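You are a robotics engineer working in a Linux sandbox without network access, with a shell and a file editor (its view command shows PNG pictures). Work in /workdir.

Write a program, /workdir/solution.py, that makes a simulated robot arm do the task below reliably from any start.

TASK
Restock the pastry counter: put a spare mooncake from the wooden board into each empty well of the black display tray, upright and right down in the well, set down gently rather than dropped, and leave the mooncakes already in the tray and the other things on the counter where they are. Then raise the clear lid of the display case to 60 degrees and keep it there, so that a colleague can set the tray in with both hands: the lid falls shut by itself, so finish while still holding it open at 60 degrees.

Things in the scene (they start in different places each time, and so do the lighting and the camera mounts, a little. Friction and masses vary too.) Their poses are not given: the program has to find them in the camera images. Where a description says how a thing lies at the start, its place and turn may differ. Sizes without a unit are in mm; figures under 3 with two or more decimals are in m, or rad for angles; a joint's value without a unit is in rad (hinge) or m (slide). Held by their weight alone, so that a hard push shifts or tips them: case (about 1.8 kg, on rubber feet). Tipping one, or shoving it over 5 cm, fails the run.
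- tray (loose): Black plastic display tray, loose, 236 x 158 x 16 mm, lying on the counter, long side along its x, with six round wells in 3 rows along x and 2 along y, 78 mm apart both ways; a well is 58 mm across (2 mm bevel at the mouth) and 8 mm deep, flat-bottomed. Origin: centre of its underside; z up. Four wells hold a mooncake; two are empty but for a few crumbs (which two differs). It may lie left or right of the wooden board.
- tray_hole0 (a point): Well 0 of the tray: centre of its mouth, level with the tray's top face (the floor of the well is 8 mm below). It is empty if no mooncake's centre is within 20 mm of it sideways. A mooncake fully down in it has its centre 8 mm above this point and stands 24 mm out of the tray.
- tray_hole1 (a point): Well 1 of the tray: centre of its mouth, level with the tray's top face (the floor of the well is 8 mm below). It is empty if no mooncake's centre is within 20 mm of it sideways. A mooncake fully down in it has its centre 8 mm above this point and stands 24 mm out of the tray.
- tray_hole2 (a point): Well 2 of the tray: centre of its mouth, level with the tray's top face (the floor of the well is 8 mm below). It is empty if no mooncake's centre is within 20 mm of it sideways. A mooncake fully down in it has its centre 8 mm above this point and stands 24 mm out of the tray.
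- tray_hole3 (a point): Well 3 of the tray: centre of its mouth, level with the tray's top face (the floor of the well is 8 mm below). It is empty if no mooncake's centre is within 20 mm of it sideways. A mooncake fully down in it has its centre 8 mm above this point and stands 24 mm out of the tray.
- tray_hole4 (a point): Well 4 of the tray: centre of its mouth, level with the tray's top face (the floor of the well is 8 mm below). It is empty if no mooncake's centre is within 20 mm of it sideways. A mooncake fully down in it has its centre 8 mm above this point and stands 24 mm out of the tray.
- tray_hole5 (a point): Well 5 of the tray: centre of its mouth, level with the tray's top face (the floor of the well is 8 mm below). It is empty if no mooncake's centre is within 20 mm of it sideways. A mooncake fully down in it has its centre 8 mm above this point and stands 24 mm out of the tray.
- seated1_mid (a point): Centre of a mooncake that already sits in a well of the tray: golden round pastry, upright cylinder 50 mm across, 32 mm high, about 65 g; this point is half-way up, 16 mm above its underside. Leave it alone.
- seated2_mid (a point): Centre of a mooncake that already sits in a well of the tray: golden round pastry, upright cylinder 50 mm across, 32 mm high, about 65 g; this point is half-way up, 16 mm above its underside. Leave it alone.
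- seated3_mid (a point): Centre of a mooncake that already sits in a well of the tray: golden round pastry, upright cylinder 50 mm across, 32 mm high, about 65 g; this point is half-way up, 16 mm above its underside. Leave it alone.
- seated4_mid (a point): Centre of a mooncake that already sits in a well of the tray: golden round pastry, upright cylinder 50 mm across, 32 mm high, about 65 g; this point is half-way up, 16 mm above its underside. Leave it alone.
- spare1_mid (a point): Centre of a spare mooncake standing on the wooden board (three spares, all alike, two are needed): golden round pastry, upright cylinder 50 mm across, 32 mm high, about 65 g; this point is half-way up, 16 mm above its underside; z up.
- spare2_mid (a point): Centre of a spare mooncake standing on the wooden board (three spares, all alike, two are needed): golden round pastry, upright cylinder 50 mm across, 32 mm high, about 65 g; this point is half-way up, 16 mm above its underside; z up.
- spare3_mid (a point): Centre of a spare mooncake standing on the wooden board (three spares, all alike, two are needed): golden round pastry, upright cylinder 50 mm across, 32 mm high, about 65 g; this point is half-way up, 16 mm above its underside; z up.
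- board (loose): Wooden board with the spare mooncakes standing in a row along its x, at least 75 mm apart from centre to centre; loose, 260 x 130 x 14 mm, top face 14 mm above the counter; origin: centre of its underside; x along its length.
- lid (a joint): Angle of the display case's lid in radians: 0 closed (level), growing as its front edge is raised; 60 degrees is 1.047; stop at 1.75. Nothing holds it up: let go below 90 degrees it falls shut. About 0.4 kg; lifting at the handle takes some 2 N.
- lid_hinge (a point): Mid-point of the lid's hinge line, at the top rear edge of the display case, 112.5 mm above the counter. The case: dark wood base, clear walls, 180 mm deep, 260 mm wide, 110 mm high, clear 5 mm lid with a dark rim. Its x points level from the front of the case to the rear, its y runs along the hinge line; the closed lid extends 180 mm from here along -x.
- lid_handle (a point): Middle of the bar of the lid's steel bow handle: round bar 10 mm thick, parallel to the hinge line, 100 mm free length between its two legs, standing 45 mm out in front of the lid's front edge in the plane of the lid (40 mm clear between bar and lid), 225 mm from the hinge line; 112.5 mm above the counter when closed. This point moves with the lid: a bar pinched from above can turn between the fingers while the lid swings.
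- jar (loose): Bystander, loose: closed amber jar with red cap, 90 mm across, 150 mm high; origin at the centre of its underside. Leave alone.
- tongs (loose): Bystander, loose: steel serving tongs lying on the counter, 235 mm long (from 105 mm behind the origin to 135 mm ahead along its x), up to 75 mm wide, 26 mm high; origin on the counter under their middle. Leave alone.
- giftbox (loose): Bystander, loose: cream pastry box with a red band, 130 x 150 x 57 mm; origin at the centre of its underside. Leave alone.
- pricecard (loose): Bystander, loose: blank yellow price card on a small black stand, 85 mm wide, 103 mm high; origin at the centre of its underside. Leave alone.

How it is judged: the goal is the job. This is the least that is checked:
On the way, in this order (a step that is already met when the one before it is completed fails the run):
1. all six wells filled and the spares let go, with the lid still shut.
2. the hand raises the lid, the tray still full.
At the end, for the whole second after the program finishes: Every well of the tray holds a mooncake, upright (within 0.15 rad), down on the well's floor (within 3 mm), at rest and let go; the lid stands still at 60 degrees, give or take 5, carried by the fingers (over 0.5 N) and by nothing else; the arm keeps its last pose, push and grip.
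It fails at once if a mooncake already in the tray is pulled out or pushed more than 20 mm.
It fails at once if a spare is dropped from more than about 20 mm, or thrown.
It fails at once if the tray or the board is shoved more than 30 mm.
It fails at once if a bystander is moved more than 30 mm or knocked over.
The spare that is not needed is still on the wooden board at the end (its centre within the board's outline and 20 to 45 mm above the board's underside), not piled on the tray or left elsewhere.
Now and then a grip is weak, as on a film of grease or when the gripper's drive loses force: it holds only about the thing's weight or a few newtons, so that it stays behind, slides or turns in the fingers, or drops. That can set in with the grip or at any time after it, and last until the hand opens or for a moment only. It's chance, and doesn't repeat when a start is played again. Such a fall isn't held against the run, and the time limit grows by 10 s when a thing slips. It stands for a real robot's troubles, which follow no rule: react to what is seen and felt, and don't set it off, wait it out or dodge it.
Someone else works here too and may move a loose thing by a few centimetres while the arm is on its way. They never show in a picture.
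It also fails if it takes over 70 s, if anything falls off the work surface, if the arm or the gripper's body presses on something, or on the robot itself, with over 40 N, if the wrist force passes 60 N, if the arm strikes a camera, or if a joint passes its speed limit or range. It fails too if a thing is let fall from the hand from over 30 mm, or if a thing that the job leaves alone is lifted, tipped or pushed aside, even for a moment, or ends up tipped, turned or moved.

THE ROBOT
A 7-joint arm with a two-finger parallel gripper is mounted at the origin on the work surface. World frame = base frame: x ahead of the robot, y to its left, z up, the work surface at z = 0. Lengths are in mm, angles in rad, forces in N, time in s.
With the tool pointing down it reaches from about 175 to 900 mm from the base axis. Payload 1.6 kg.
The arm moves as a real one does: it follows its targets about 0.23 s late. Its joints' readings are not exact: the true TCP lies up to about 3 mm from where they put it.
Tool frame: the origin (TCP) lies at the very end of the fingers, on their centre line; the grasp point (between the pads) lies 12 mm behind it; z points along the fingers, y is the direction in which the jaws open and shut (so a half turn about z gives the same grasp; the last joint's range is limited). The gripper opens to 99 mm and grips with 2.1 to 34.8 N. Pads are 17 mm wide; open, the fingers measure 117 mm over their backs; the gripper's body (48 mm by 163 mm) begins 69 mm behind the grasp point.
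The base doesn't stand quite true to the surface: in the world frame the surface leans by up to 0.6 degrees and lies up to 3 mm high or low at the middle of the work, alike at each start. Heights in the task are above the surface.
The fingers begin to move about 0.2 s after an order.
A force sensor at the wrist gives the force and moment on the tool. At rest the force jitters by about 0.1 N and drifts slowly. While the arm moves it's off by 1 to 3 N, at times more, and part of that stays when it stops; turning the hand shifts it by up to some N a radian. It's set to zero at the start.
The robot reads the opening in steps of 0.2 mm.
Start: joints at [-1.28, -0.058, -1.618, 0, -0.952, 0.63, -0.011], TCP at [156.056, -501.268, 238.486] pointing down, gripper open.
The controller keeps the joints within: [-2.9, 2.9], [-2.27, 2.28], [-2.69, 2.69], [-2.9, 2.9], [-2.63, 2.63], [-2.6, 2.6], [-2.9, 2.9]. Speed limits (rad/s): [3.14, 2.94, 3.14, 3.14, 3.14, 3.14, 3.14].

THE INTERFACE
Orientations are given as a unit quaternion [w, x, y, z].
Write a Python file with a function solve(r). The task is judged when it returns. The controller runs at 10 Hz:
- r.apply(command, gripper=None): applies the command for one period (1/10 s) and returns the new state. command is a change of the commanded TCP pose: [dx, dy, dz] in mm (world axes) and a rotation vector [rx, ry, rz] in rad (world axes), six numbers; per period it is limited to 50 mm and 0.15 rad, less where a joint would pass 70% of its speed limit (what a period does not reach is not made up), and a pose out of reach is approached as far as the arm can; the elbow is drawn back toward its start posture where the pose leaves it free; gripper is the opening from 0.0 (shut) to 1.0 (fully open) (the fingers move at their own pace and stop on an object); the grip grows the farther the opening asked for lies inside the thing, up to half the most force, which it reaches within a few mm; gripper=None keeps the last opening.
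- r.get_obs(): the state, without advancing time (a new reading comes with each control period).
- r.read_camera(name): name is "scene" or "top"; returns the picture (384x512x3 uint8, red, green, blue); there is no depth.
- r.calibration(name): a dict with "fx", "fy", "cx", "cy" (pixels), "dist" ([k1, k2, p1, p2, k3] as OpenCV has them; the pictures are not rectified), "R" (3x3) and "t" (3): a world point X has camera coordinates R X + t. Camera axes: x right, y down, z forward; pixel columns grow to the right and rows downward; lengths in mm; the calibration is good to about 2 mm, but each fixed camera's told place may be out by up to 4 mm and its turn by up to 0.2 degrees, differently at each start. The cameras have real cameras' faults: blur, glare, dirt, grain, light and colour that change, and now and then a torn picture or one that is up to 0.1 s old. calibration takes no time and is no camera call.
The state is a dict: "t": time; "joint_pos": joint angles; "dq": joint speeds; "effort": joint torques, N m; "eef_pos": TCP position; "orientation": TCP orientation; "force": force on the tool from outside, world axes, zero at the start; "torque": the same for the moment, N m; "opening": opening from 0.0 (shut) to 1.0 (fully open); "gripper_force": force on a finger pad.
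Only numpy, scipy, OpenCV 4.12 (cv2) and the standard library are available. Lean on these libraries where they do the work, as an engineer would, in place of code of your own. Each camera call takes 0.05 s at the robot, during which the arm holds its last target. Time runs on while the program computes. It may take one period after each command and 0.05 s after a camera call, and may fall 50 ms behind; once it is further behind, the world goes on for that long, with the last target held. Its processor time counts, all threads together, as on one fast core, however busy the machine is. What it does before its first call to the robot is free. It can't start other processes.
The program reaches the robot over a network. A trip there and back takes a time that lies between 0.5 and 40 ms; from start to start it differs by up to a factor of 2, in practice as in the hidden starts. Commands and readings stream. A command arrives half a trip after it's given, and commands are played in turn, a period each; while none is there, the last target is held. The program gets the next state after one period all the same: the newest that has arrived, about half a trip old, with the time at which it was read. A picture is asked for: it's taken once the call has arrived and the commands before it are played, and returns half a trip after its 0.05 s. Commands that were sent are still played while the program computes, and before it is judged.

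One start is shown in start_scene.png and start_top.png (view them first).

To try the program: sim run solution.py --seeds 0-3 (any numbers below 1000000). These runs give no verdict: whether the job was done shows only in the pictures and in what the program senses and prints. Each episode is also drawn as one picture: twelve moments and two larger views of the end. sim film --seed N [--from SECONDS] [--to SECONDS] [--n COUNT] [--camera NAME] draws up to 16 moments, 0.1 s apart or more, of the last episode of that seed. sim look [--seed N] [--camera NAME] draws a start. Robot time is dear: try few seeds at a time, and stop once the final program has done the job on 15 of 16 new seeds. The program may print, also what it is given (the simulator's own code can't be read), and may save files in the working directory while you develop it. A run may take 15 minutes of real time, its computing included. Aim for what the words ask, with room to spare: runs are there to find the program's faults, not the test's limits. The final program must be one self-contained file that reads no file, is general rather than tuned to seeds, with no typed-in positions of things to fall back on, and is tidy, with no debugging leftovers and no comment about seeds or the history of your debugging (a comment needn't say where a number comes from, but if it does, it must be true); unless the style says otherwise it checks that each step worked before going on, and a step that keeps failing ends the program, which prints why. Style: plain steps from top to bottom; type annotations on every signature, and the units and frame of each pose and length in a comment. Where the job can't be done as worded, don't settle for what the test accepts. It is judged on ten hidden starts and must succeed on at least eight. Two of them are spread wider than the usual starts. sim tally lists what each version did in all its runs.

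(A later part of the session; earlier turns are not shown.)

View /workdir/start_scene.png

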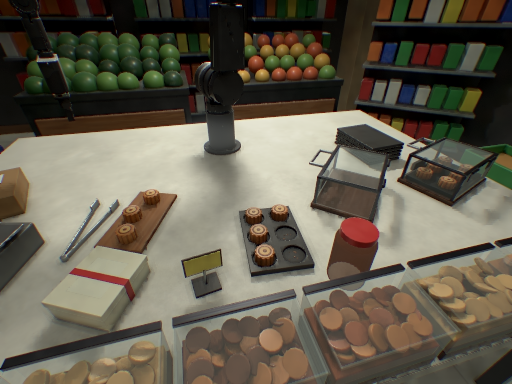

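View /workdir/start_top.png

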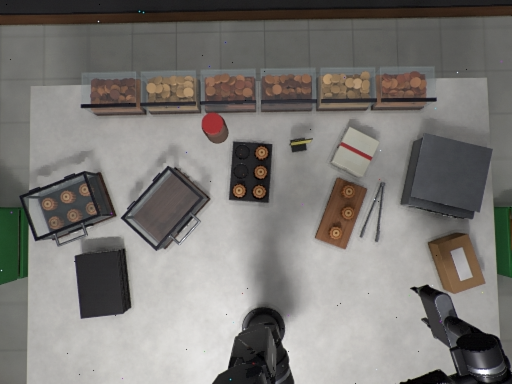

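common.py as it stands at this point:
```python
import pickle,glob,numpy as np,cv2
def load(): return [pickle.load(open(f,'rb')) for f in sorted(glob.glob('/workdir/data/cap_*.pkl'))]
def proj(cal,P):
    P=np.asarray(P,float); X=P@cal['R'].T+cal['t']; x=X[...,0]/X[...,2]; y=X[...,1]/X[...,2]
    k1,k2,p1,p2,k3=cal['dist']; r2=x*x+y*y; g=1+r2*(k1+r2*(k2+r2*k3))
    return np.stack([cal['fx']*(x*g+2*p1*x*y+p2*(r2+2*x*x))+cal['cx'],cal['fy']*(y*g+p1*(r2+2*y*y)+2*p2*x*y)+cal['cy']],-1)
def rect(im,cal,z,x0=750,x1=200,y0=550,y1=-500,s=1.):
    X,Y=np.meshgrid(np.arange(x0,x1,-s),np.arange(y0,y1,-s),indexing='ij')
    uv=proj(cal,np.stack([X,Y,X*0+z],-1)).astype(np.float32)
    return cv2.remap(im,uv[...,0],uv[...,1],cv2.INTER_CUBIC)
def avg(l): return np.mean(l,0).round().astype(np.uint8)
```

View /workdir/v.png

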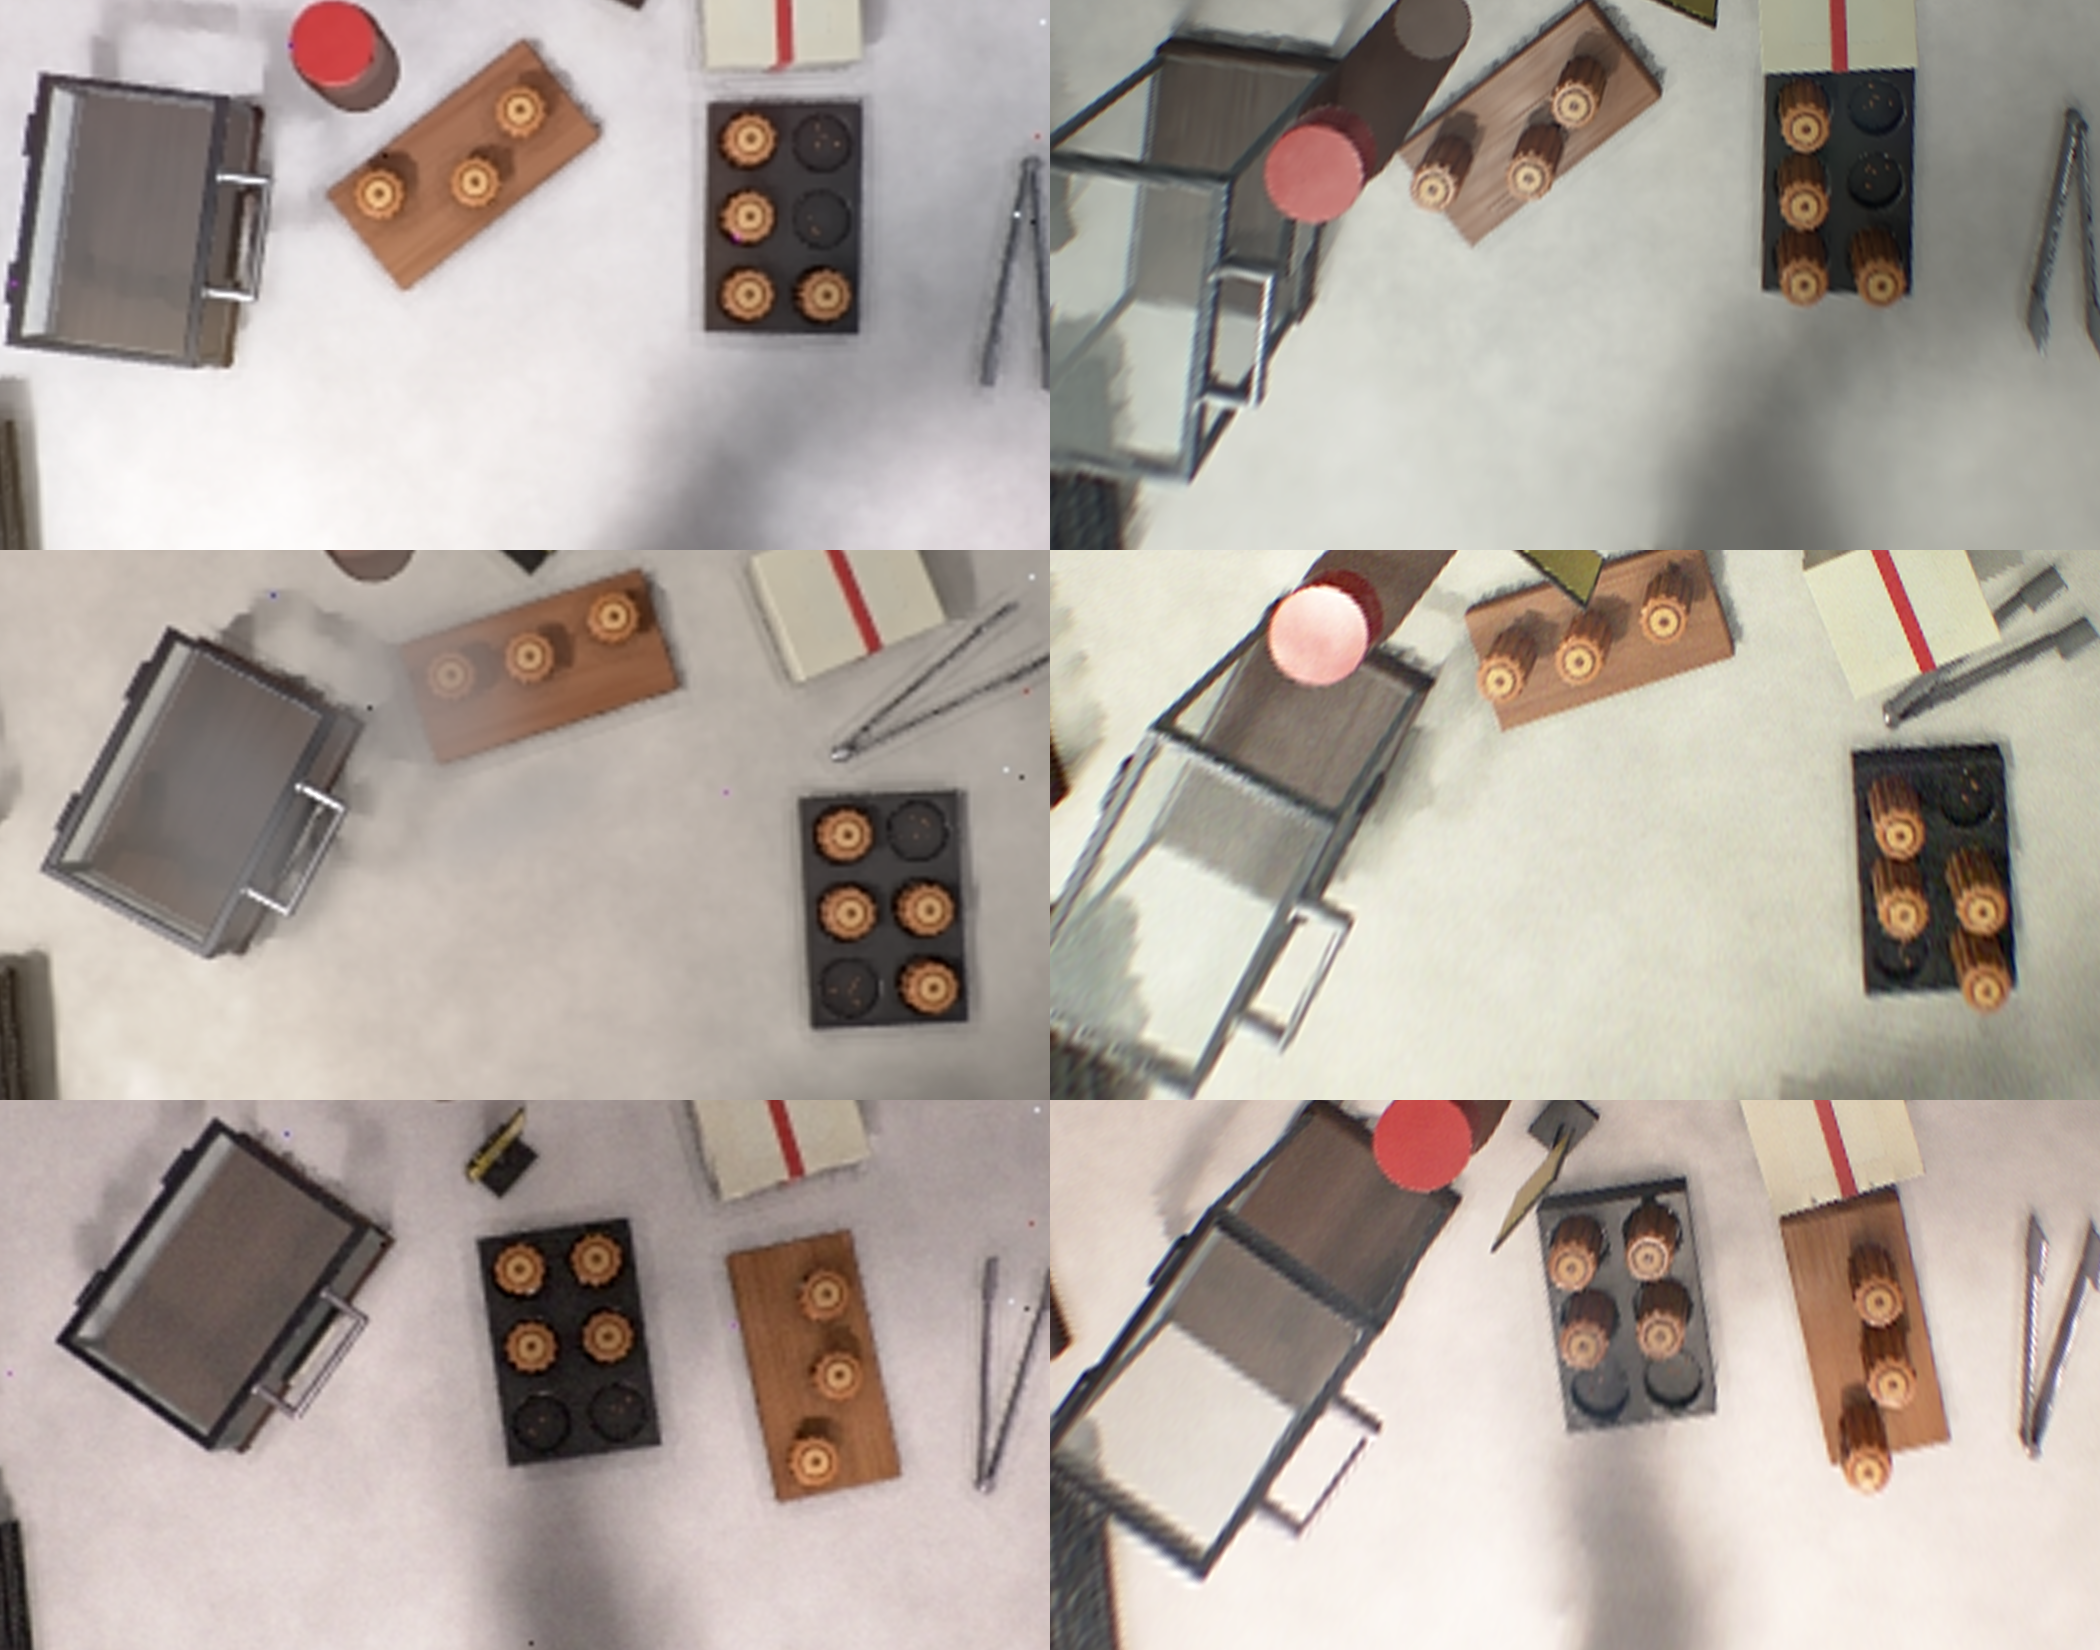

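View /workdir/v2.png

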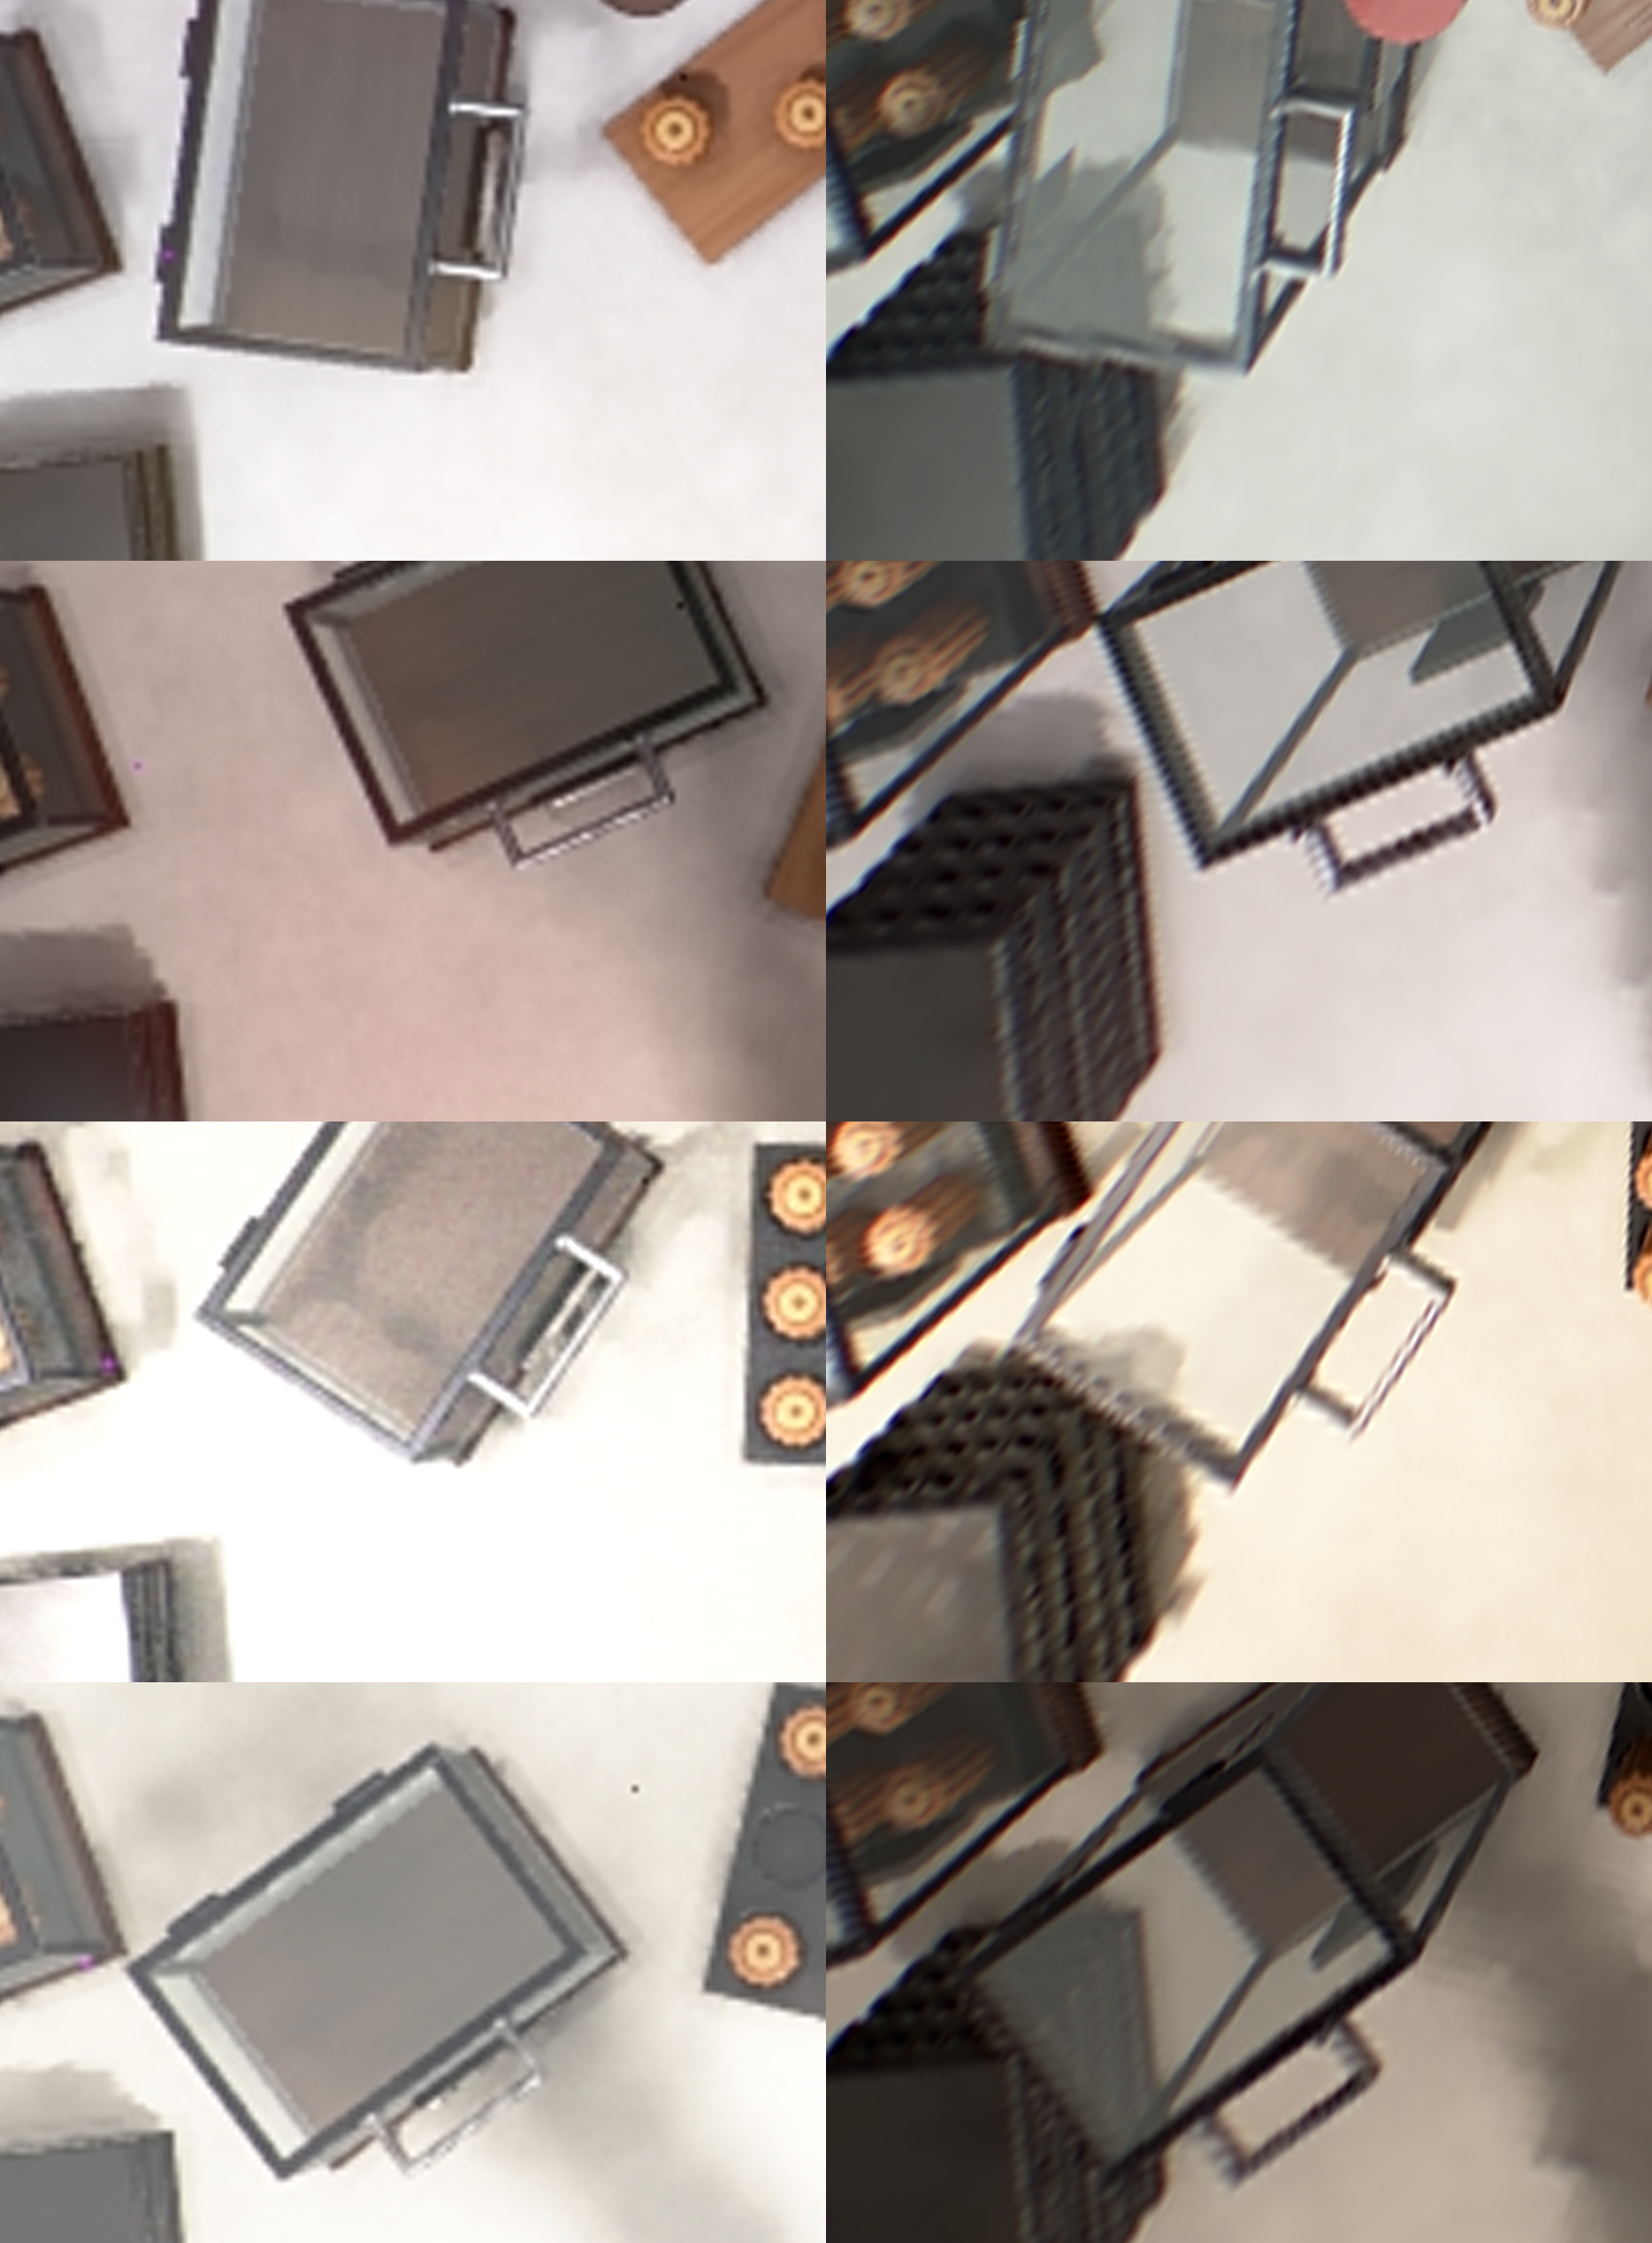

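```bash
cd /workdir; cat > exp1.py <<'E'
import numpy as np, pickle, time
from scipy.spatial.transform import Rotation as Ro
def ori(az,tilt,flip=1):
    z=np.array([np.cos(az)*np.sin(tilt),np.sin(az)*np.sin(tilt),-np.cos(tilt)])
    y=flip*np.array([-np.sin(az),np.cos(az),0])
    return Ro.from_matrix(np.c_[np.cross(y,z),y,z])
def solve(r):
    s=r.get_obs(); log=[]; ims=[]
    st={'p':s['eef_pos'].copy(),'R':Ro.from_quat(s['orientation'],scalar_first=True)}
    print(st['R'].as_matrix().round(2))
    def go(p,R,T,g=None,w=6):
        p0,R0=st['p'],st['R']; rv=(R*R0.inv()).as_rotvec(); n=int(T*10); a=0
        for i in range(1,n+1+w):
            u=min(i/n,1); b=u*u*(3-2*u)
            s=r.apply(np.r_[(np.array(p)-p0)*(b-a),rv*(b-a)],g); a=b
            log.append((s,p0+(np.array(p)-p0)*b))
        st['p'],st['R']=np.array(p,float),R
        print(round(s['t'],1),(s['eef_pos']-p).round(2),(Ro.from_quat(s['orientation'],scalar_first=True)*R.inv()).as_rotvec().round(3),s['joint_pos'].round(2),s['force'].round(1),s['opening'])
        ims.append((s,r.read_camera('top'),r.read_camera('scene')))
    f=1 if st['R'].as_matrix()[:,1]@[np.sin(1.27),np.cos(1.27),0]>0 else -1
    print(f)
    go([400,-250,150],ori(-.55,.6,f),2.2,.7)
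    go([450,-250,90],ori(-.5,.6,f),1,.5)
    go([450,-50,110],ori(.5,.6,f),1.5,.5)
    go([450,-50,110],ori(-.7,.6,f),1.5,.5)
    go([350,0,110],ori(0,0,f),1.5,.7)
    go([350,200,220],ori(.9,0.2,f),1.5,.3)
    Rz=Ro.from_euler('z',np.pi/2)
    go([350,200,220],ori(.9,0.7,f)*Rz,2,.3)
    go([350,200,220],ori(1.5,0.7,f)*Rz,1,.3)
    go([350,200,220],ori(0.2,0.7,f)*Rz,1.5,.3)
    pickle.dump((log,ims,{c:r.calibration(c) for c in('top','scene')}),open('/workdir/data/exp1.pkl','wb'))
E
sim run exp1.py --seeds 0; python3 -c "
from common import *
log,ims,cal=pickle.load(open('data/exp1.pkl','rb'))
o=[]
for s,t,sc in ims:
  row=[]
  for c,im in (('top',t),('scene',sc)):
    u=proj(cal[c],s['eef_pos']); p=cv2.getRectSubPix(im,(110,110),(float(u[0]),float(u[1])-(25 if c=='scene' else 0))); p=cv2.resize(p,None,fx=3,fy=3,interpolation=cv2.INTER_CUBIC); cv2.circle(p,(165,165+(75 if c=='scene' else 0)),2,(0,255,0),-1); row.append(p)
  o.append(np.hstack(row))
cv2.imwrite('v.png',np.vstack([np.hstack(o[i*3:i*3+3]) for i in range(3)])[...,::-1])
for s,p in log[:62]: print(round(s['t'],2),(s['eef_pos']-p).round(1),s['force'].round(1),round(s['opening'],3))
"
```

View /workdir/v.png

```text
seed 0: ran (22.03 s)
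  peaks (forces smoothed over 0.04 s; joint_speed as a share of its limit): {'wrist_N': 0.37, 'joint_speed': 0.7}
  printed:
    [[-0.3   0.95  0.  ]
     [ 0.95  0.3   0.  ]
     [ 0.    0.   -1.  ]]
    1
    2.8 [-0.18 -0.43  0.06] [ 0.     0.    -0.001] [-0.59 -0.72 -2.39  0.03 -0.87  0.01 -0.06] [-0.9 -0.5 -1.6] 0.7007062146892655
    4.6 [ 0.1  -0.25  0.75] [-0.001 -0.001 -0.   ] [-0.54 -0.48 -2.37  0.03 -0.7  -0.06 -0.06] [-1.2 -0.4 -1.4] 0.5002824858757062
    6.8 [-0.02 -0.19  0.07] [-0.    -0.    -0.001] [-0.6  -0.55 -2.39  0.6  -0.85  0.24 -1.33] [-2.3 -1.7 -1.1] 0.5002824858757062
    9.1 [-5.24 -0.07 -5.78] [0.014 0.021 0.188] [ 0.23 -0.63 -2.44 -0.47 -0.9   0.04  0.95] [-1.6 -0.6 -0.9] 0.5002824858757062
    11.4 [-5.12  0.14 -5.66] [0.103 0.024 0.157] [-0.13 -0.41 -2.16  0.1  -1.1   0.34 -0.3 ] [-2.6 -1.6 -0.4] 0.7007062146892655
    13.7 [-5.2  -0.28 -6.25] [0.024 0.071 0.173] [ 0.33 -0.48 -2.    0.18 -1.1   0.43 -0.74] [-2.3 -3.  -0.3] 0.29985875706214693
    16.5 [-5.17  0.22 -6.08] [ 0.03  -0.128  0.137] [-0.33 -1.05 -2.5   0.77 -1.3   0.15  0.17] [-1.9 -0.2  0.7] 0.29985875706214693
    18.2 [-4.91  0.04 -5.46] [ 0.097 -0.092  0.135] [-0.32 -0.5  -2.23  0.76 -1.16  0.5  -0.44] [-2.6 -1.4  0.4] 0.29985875706214693
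    20.5 [-16.33  -7.77 -24.94] [-0.061 -0.058  0.337] [ 0.7  -1.11 -2.47 -0.19 -1.38 -0.32  1.74] [-0.4 -0.1  0.4] 0.29985875706214693
seed 0 drawn, picture: /workdir/pics/film_21_0.png
1 run
0.08 [-1.5 -1.5  0.5] [-0.  -0.1  0.1] 1.001
0.18 [-5.7 -5.9  2.3] [-0.2  0.3  0.3] 1.001
0.28 [-11.3 -12.    4.3] [-0.  -1.2  0. ] 0.924
0.38 [-16.8 -17.8   5.9] [-1.4 -0.   0.9] 0.74
0.48 [-22.1 -23.3   7.8] [-0.  -0.4  0.1] 0.705
0.58 [-26.9 -28.3   9.8] [-2.4  0.  -1. ] 0.701
0.68 [-31.1 -32.7  11.7] [-2.4  0.5  0.1] 0.701
0.78 [-34.7 -36.5  13.2] [-2.1 -0.1  0.3] 0.701
0.88 [-37.6 -39.4  14.4] [-1.7 -1.1 -1. ] 0.701
0.98 [-39.9 -41.5  15.3] [-1.7 -1.  -1.7] 0.701
1.08 [-41.4 -42.9  15.8] [-1.   1.6  0.4] 0.701
1.18 [-42.2 -43.8  16.2] [-0.2 -0.6 -0.3] 0.701
1.28 [-42.3 -43.9  16.2] [-2.4  0.2  0. ] 0.701
1.38 [-41.7 -43.3  16. ] [ 0.1  2.1 -0.4] 0.701
1.48 [-40.4 -41.9  15.5] [-0.3  0.6  0.2] 0.701
1.58 [-38.4 -39.9  14.7] [-1.3  1.  -0.1] 0.701
1.68 [-35.3 -36.7  13.7] [-1.4 -0.3 -1.2] 0.701
1.78 [-31.9 -33.   12.3] [-3.1  0.7 -1.4] 0.701
1.88 [-27.8 -28.6  10.7] [-0.4 -0.4 -1.5] 0.701
1.98 [-23.1 -23.4   8.8] [-1.1 -0.6 -0.9] 0.701
2.08 [-17.5 -17.4   6.6] [-1.5 -0.3 -1.2] 0.701
2.18 [-11.3 -10.7   4.2] [-2.   0.1 -1.6] 0.701
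2.28 [-5.8 -5.2  2.2] [-0.8  0.7 -0.7] 0.701
2.38 [-2.6 -2.3  1. ] [-1.6 -0.7 -1.8] 0.701
2.48 [-1.2 -1.1  0.4] [-1.4 -0.5 -1.4] 0.701
2.58 [-0.6 -0.8  0.2] [-1.1 -0.5 -1.2] 0.701
2.68 [-0.3 -0.6  0.1] [-1.1 -0.5 -1.3] 0.701
2.78 [-0.2 -0.4  0.1] [-0.9 -0.5 -1.6] 0.701
3.07 [-1.4 -0.2  1.7] [-1.1 -0.4 -1.2] 0.701
3.17 [-4.9 -0.2  6.3] [-1.3 -0.5 -1.5] 0.701
3.27 [-9.  -0.4 12.3] [-1.1 -0.5 -0.4] 0.625
3.37 [-12.9  -0.5  17.3] [-1.6 -1.3 -0.9] 0.516
3.47 [-16.   -0.4  20.4] [-1.7 -0.2 -0.7] 0.502
3.57 [-17.8  -0.2  21.5] [-1.4 -1.7 -1.1] 0.5
3.67 [-18.5   0.2  20.5] [-1.8 -0.5 -1.4] 0.5
3.77 [-17.4   0.3  18.3] [-1.1 -0.9 -0.6] 0.5
3.87 [-14.6   0.3  14.5] [-0.7 -0.2 -1.4] 0.5
3.97 [-10.4   0.3   8.7] [-1.6 -0.4 -1.6] 0.5
4.07 [-5.9  0.4  3.5] [-1.2 -0.5 -0.3] 0.5
4.17 [-2.9  0.3  1.1] [-1.3 -0.9 -1.2] 0.5
4.27 [-1.2 -0.   0.7] [-0.9 -0.7 -1. ] 0.5
4.37 [-0.3 -0.2  1. ] [-1.6 -0.3 -1.6] 0.5
4.47 [ 0.  -0.3  1. ] [-1.4 -0.3 -1.6] 0.5
4.57 [ 0.1 -0.3  0.8] [-1.2 -0.4 -1.4] 0.5
4.84 [ 0.1 -2.7 -0. ] [-1.5 -0.4 -1.2] 0.5
4.94 [ 0.5 -9.3 -0.7] [-1.1 -0.3 -1. ] 0.5
5.04 [  1.2 -18.   -1.4] [-1.3 -1.1 -1.4] 0.5
5.14 [  0.9 -26.8  -2.7] [-3.  -1.6 -3.3] 0.5
5.24 [  0.5 -34.9  -3.8] [-0.7 -2.1 -0.8] 0.5
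5.34 [  0.1 -41.6  -4.7] [-1.5 -0.7 -0.8] 0.5
5.44 [ -0.2 -46.7  -5.3] [-1.9 -1.  -0.6] 0.5
5.54 [ -0.3 -50.   -5.6] [-1.9 -0.5  0.4] 0.5
5.64 [ -0.3 -51.3  -5.7] [-3.4 -1.2 -1. ] 0.5
5.74 [ -0.  -50.9  -5.5] [-1.3 -2.2  0.5] 0.5
5.84 [  0.3 -48.4  -5.1] [-1.1 -2.4 -1.8] 0.5
5.94 [  0.1 -43.9  -5.1] [-0.5 -1.2 -0.2] 0.5
6.04 [  0.3 -38.   -4.1] [-1.  -1.8 -0.3] 0.5
6.14 [  0.5 -29.9  -3.1] [-3.1 -1.1 -0.6] 0.5
6.24 [  0.5 -19.8  -2. ] [-3.2 -2.  -0.7] 0.5
6.34 [  0.6 -10.6  -1. ] [-2.7 -1.9 -0.6] 0.5
6.44 [ 0.4 -5.1 -0.6] [-2.6 -1.6 -1.5] 0.5
6.54 [ 0.2 -2.4 -0.3] [-2.7 -2.3 -1. ] 0.5
```

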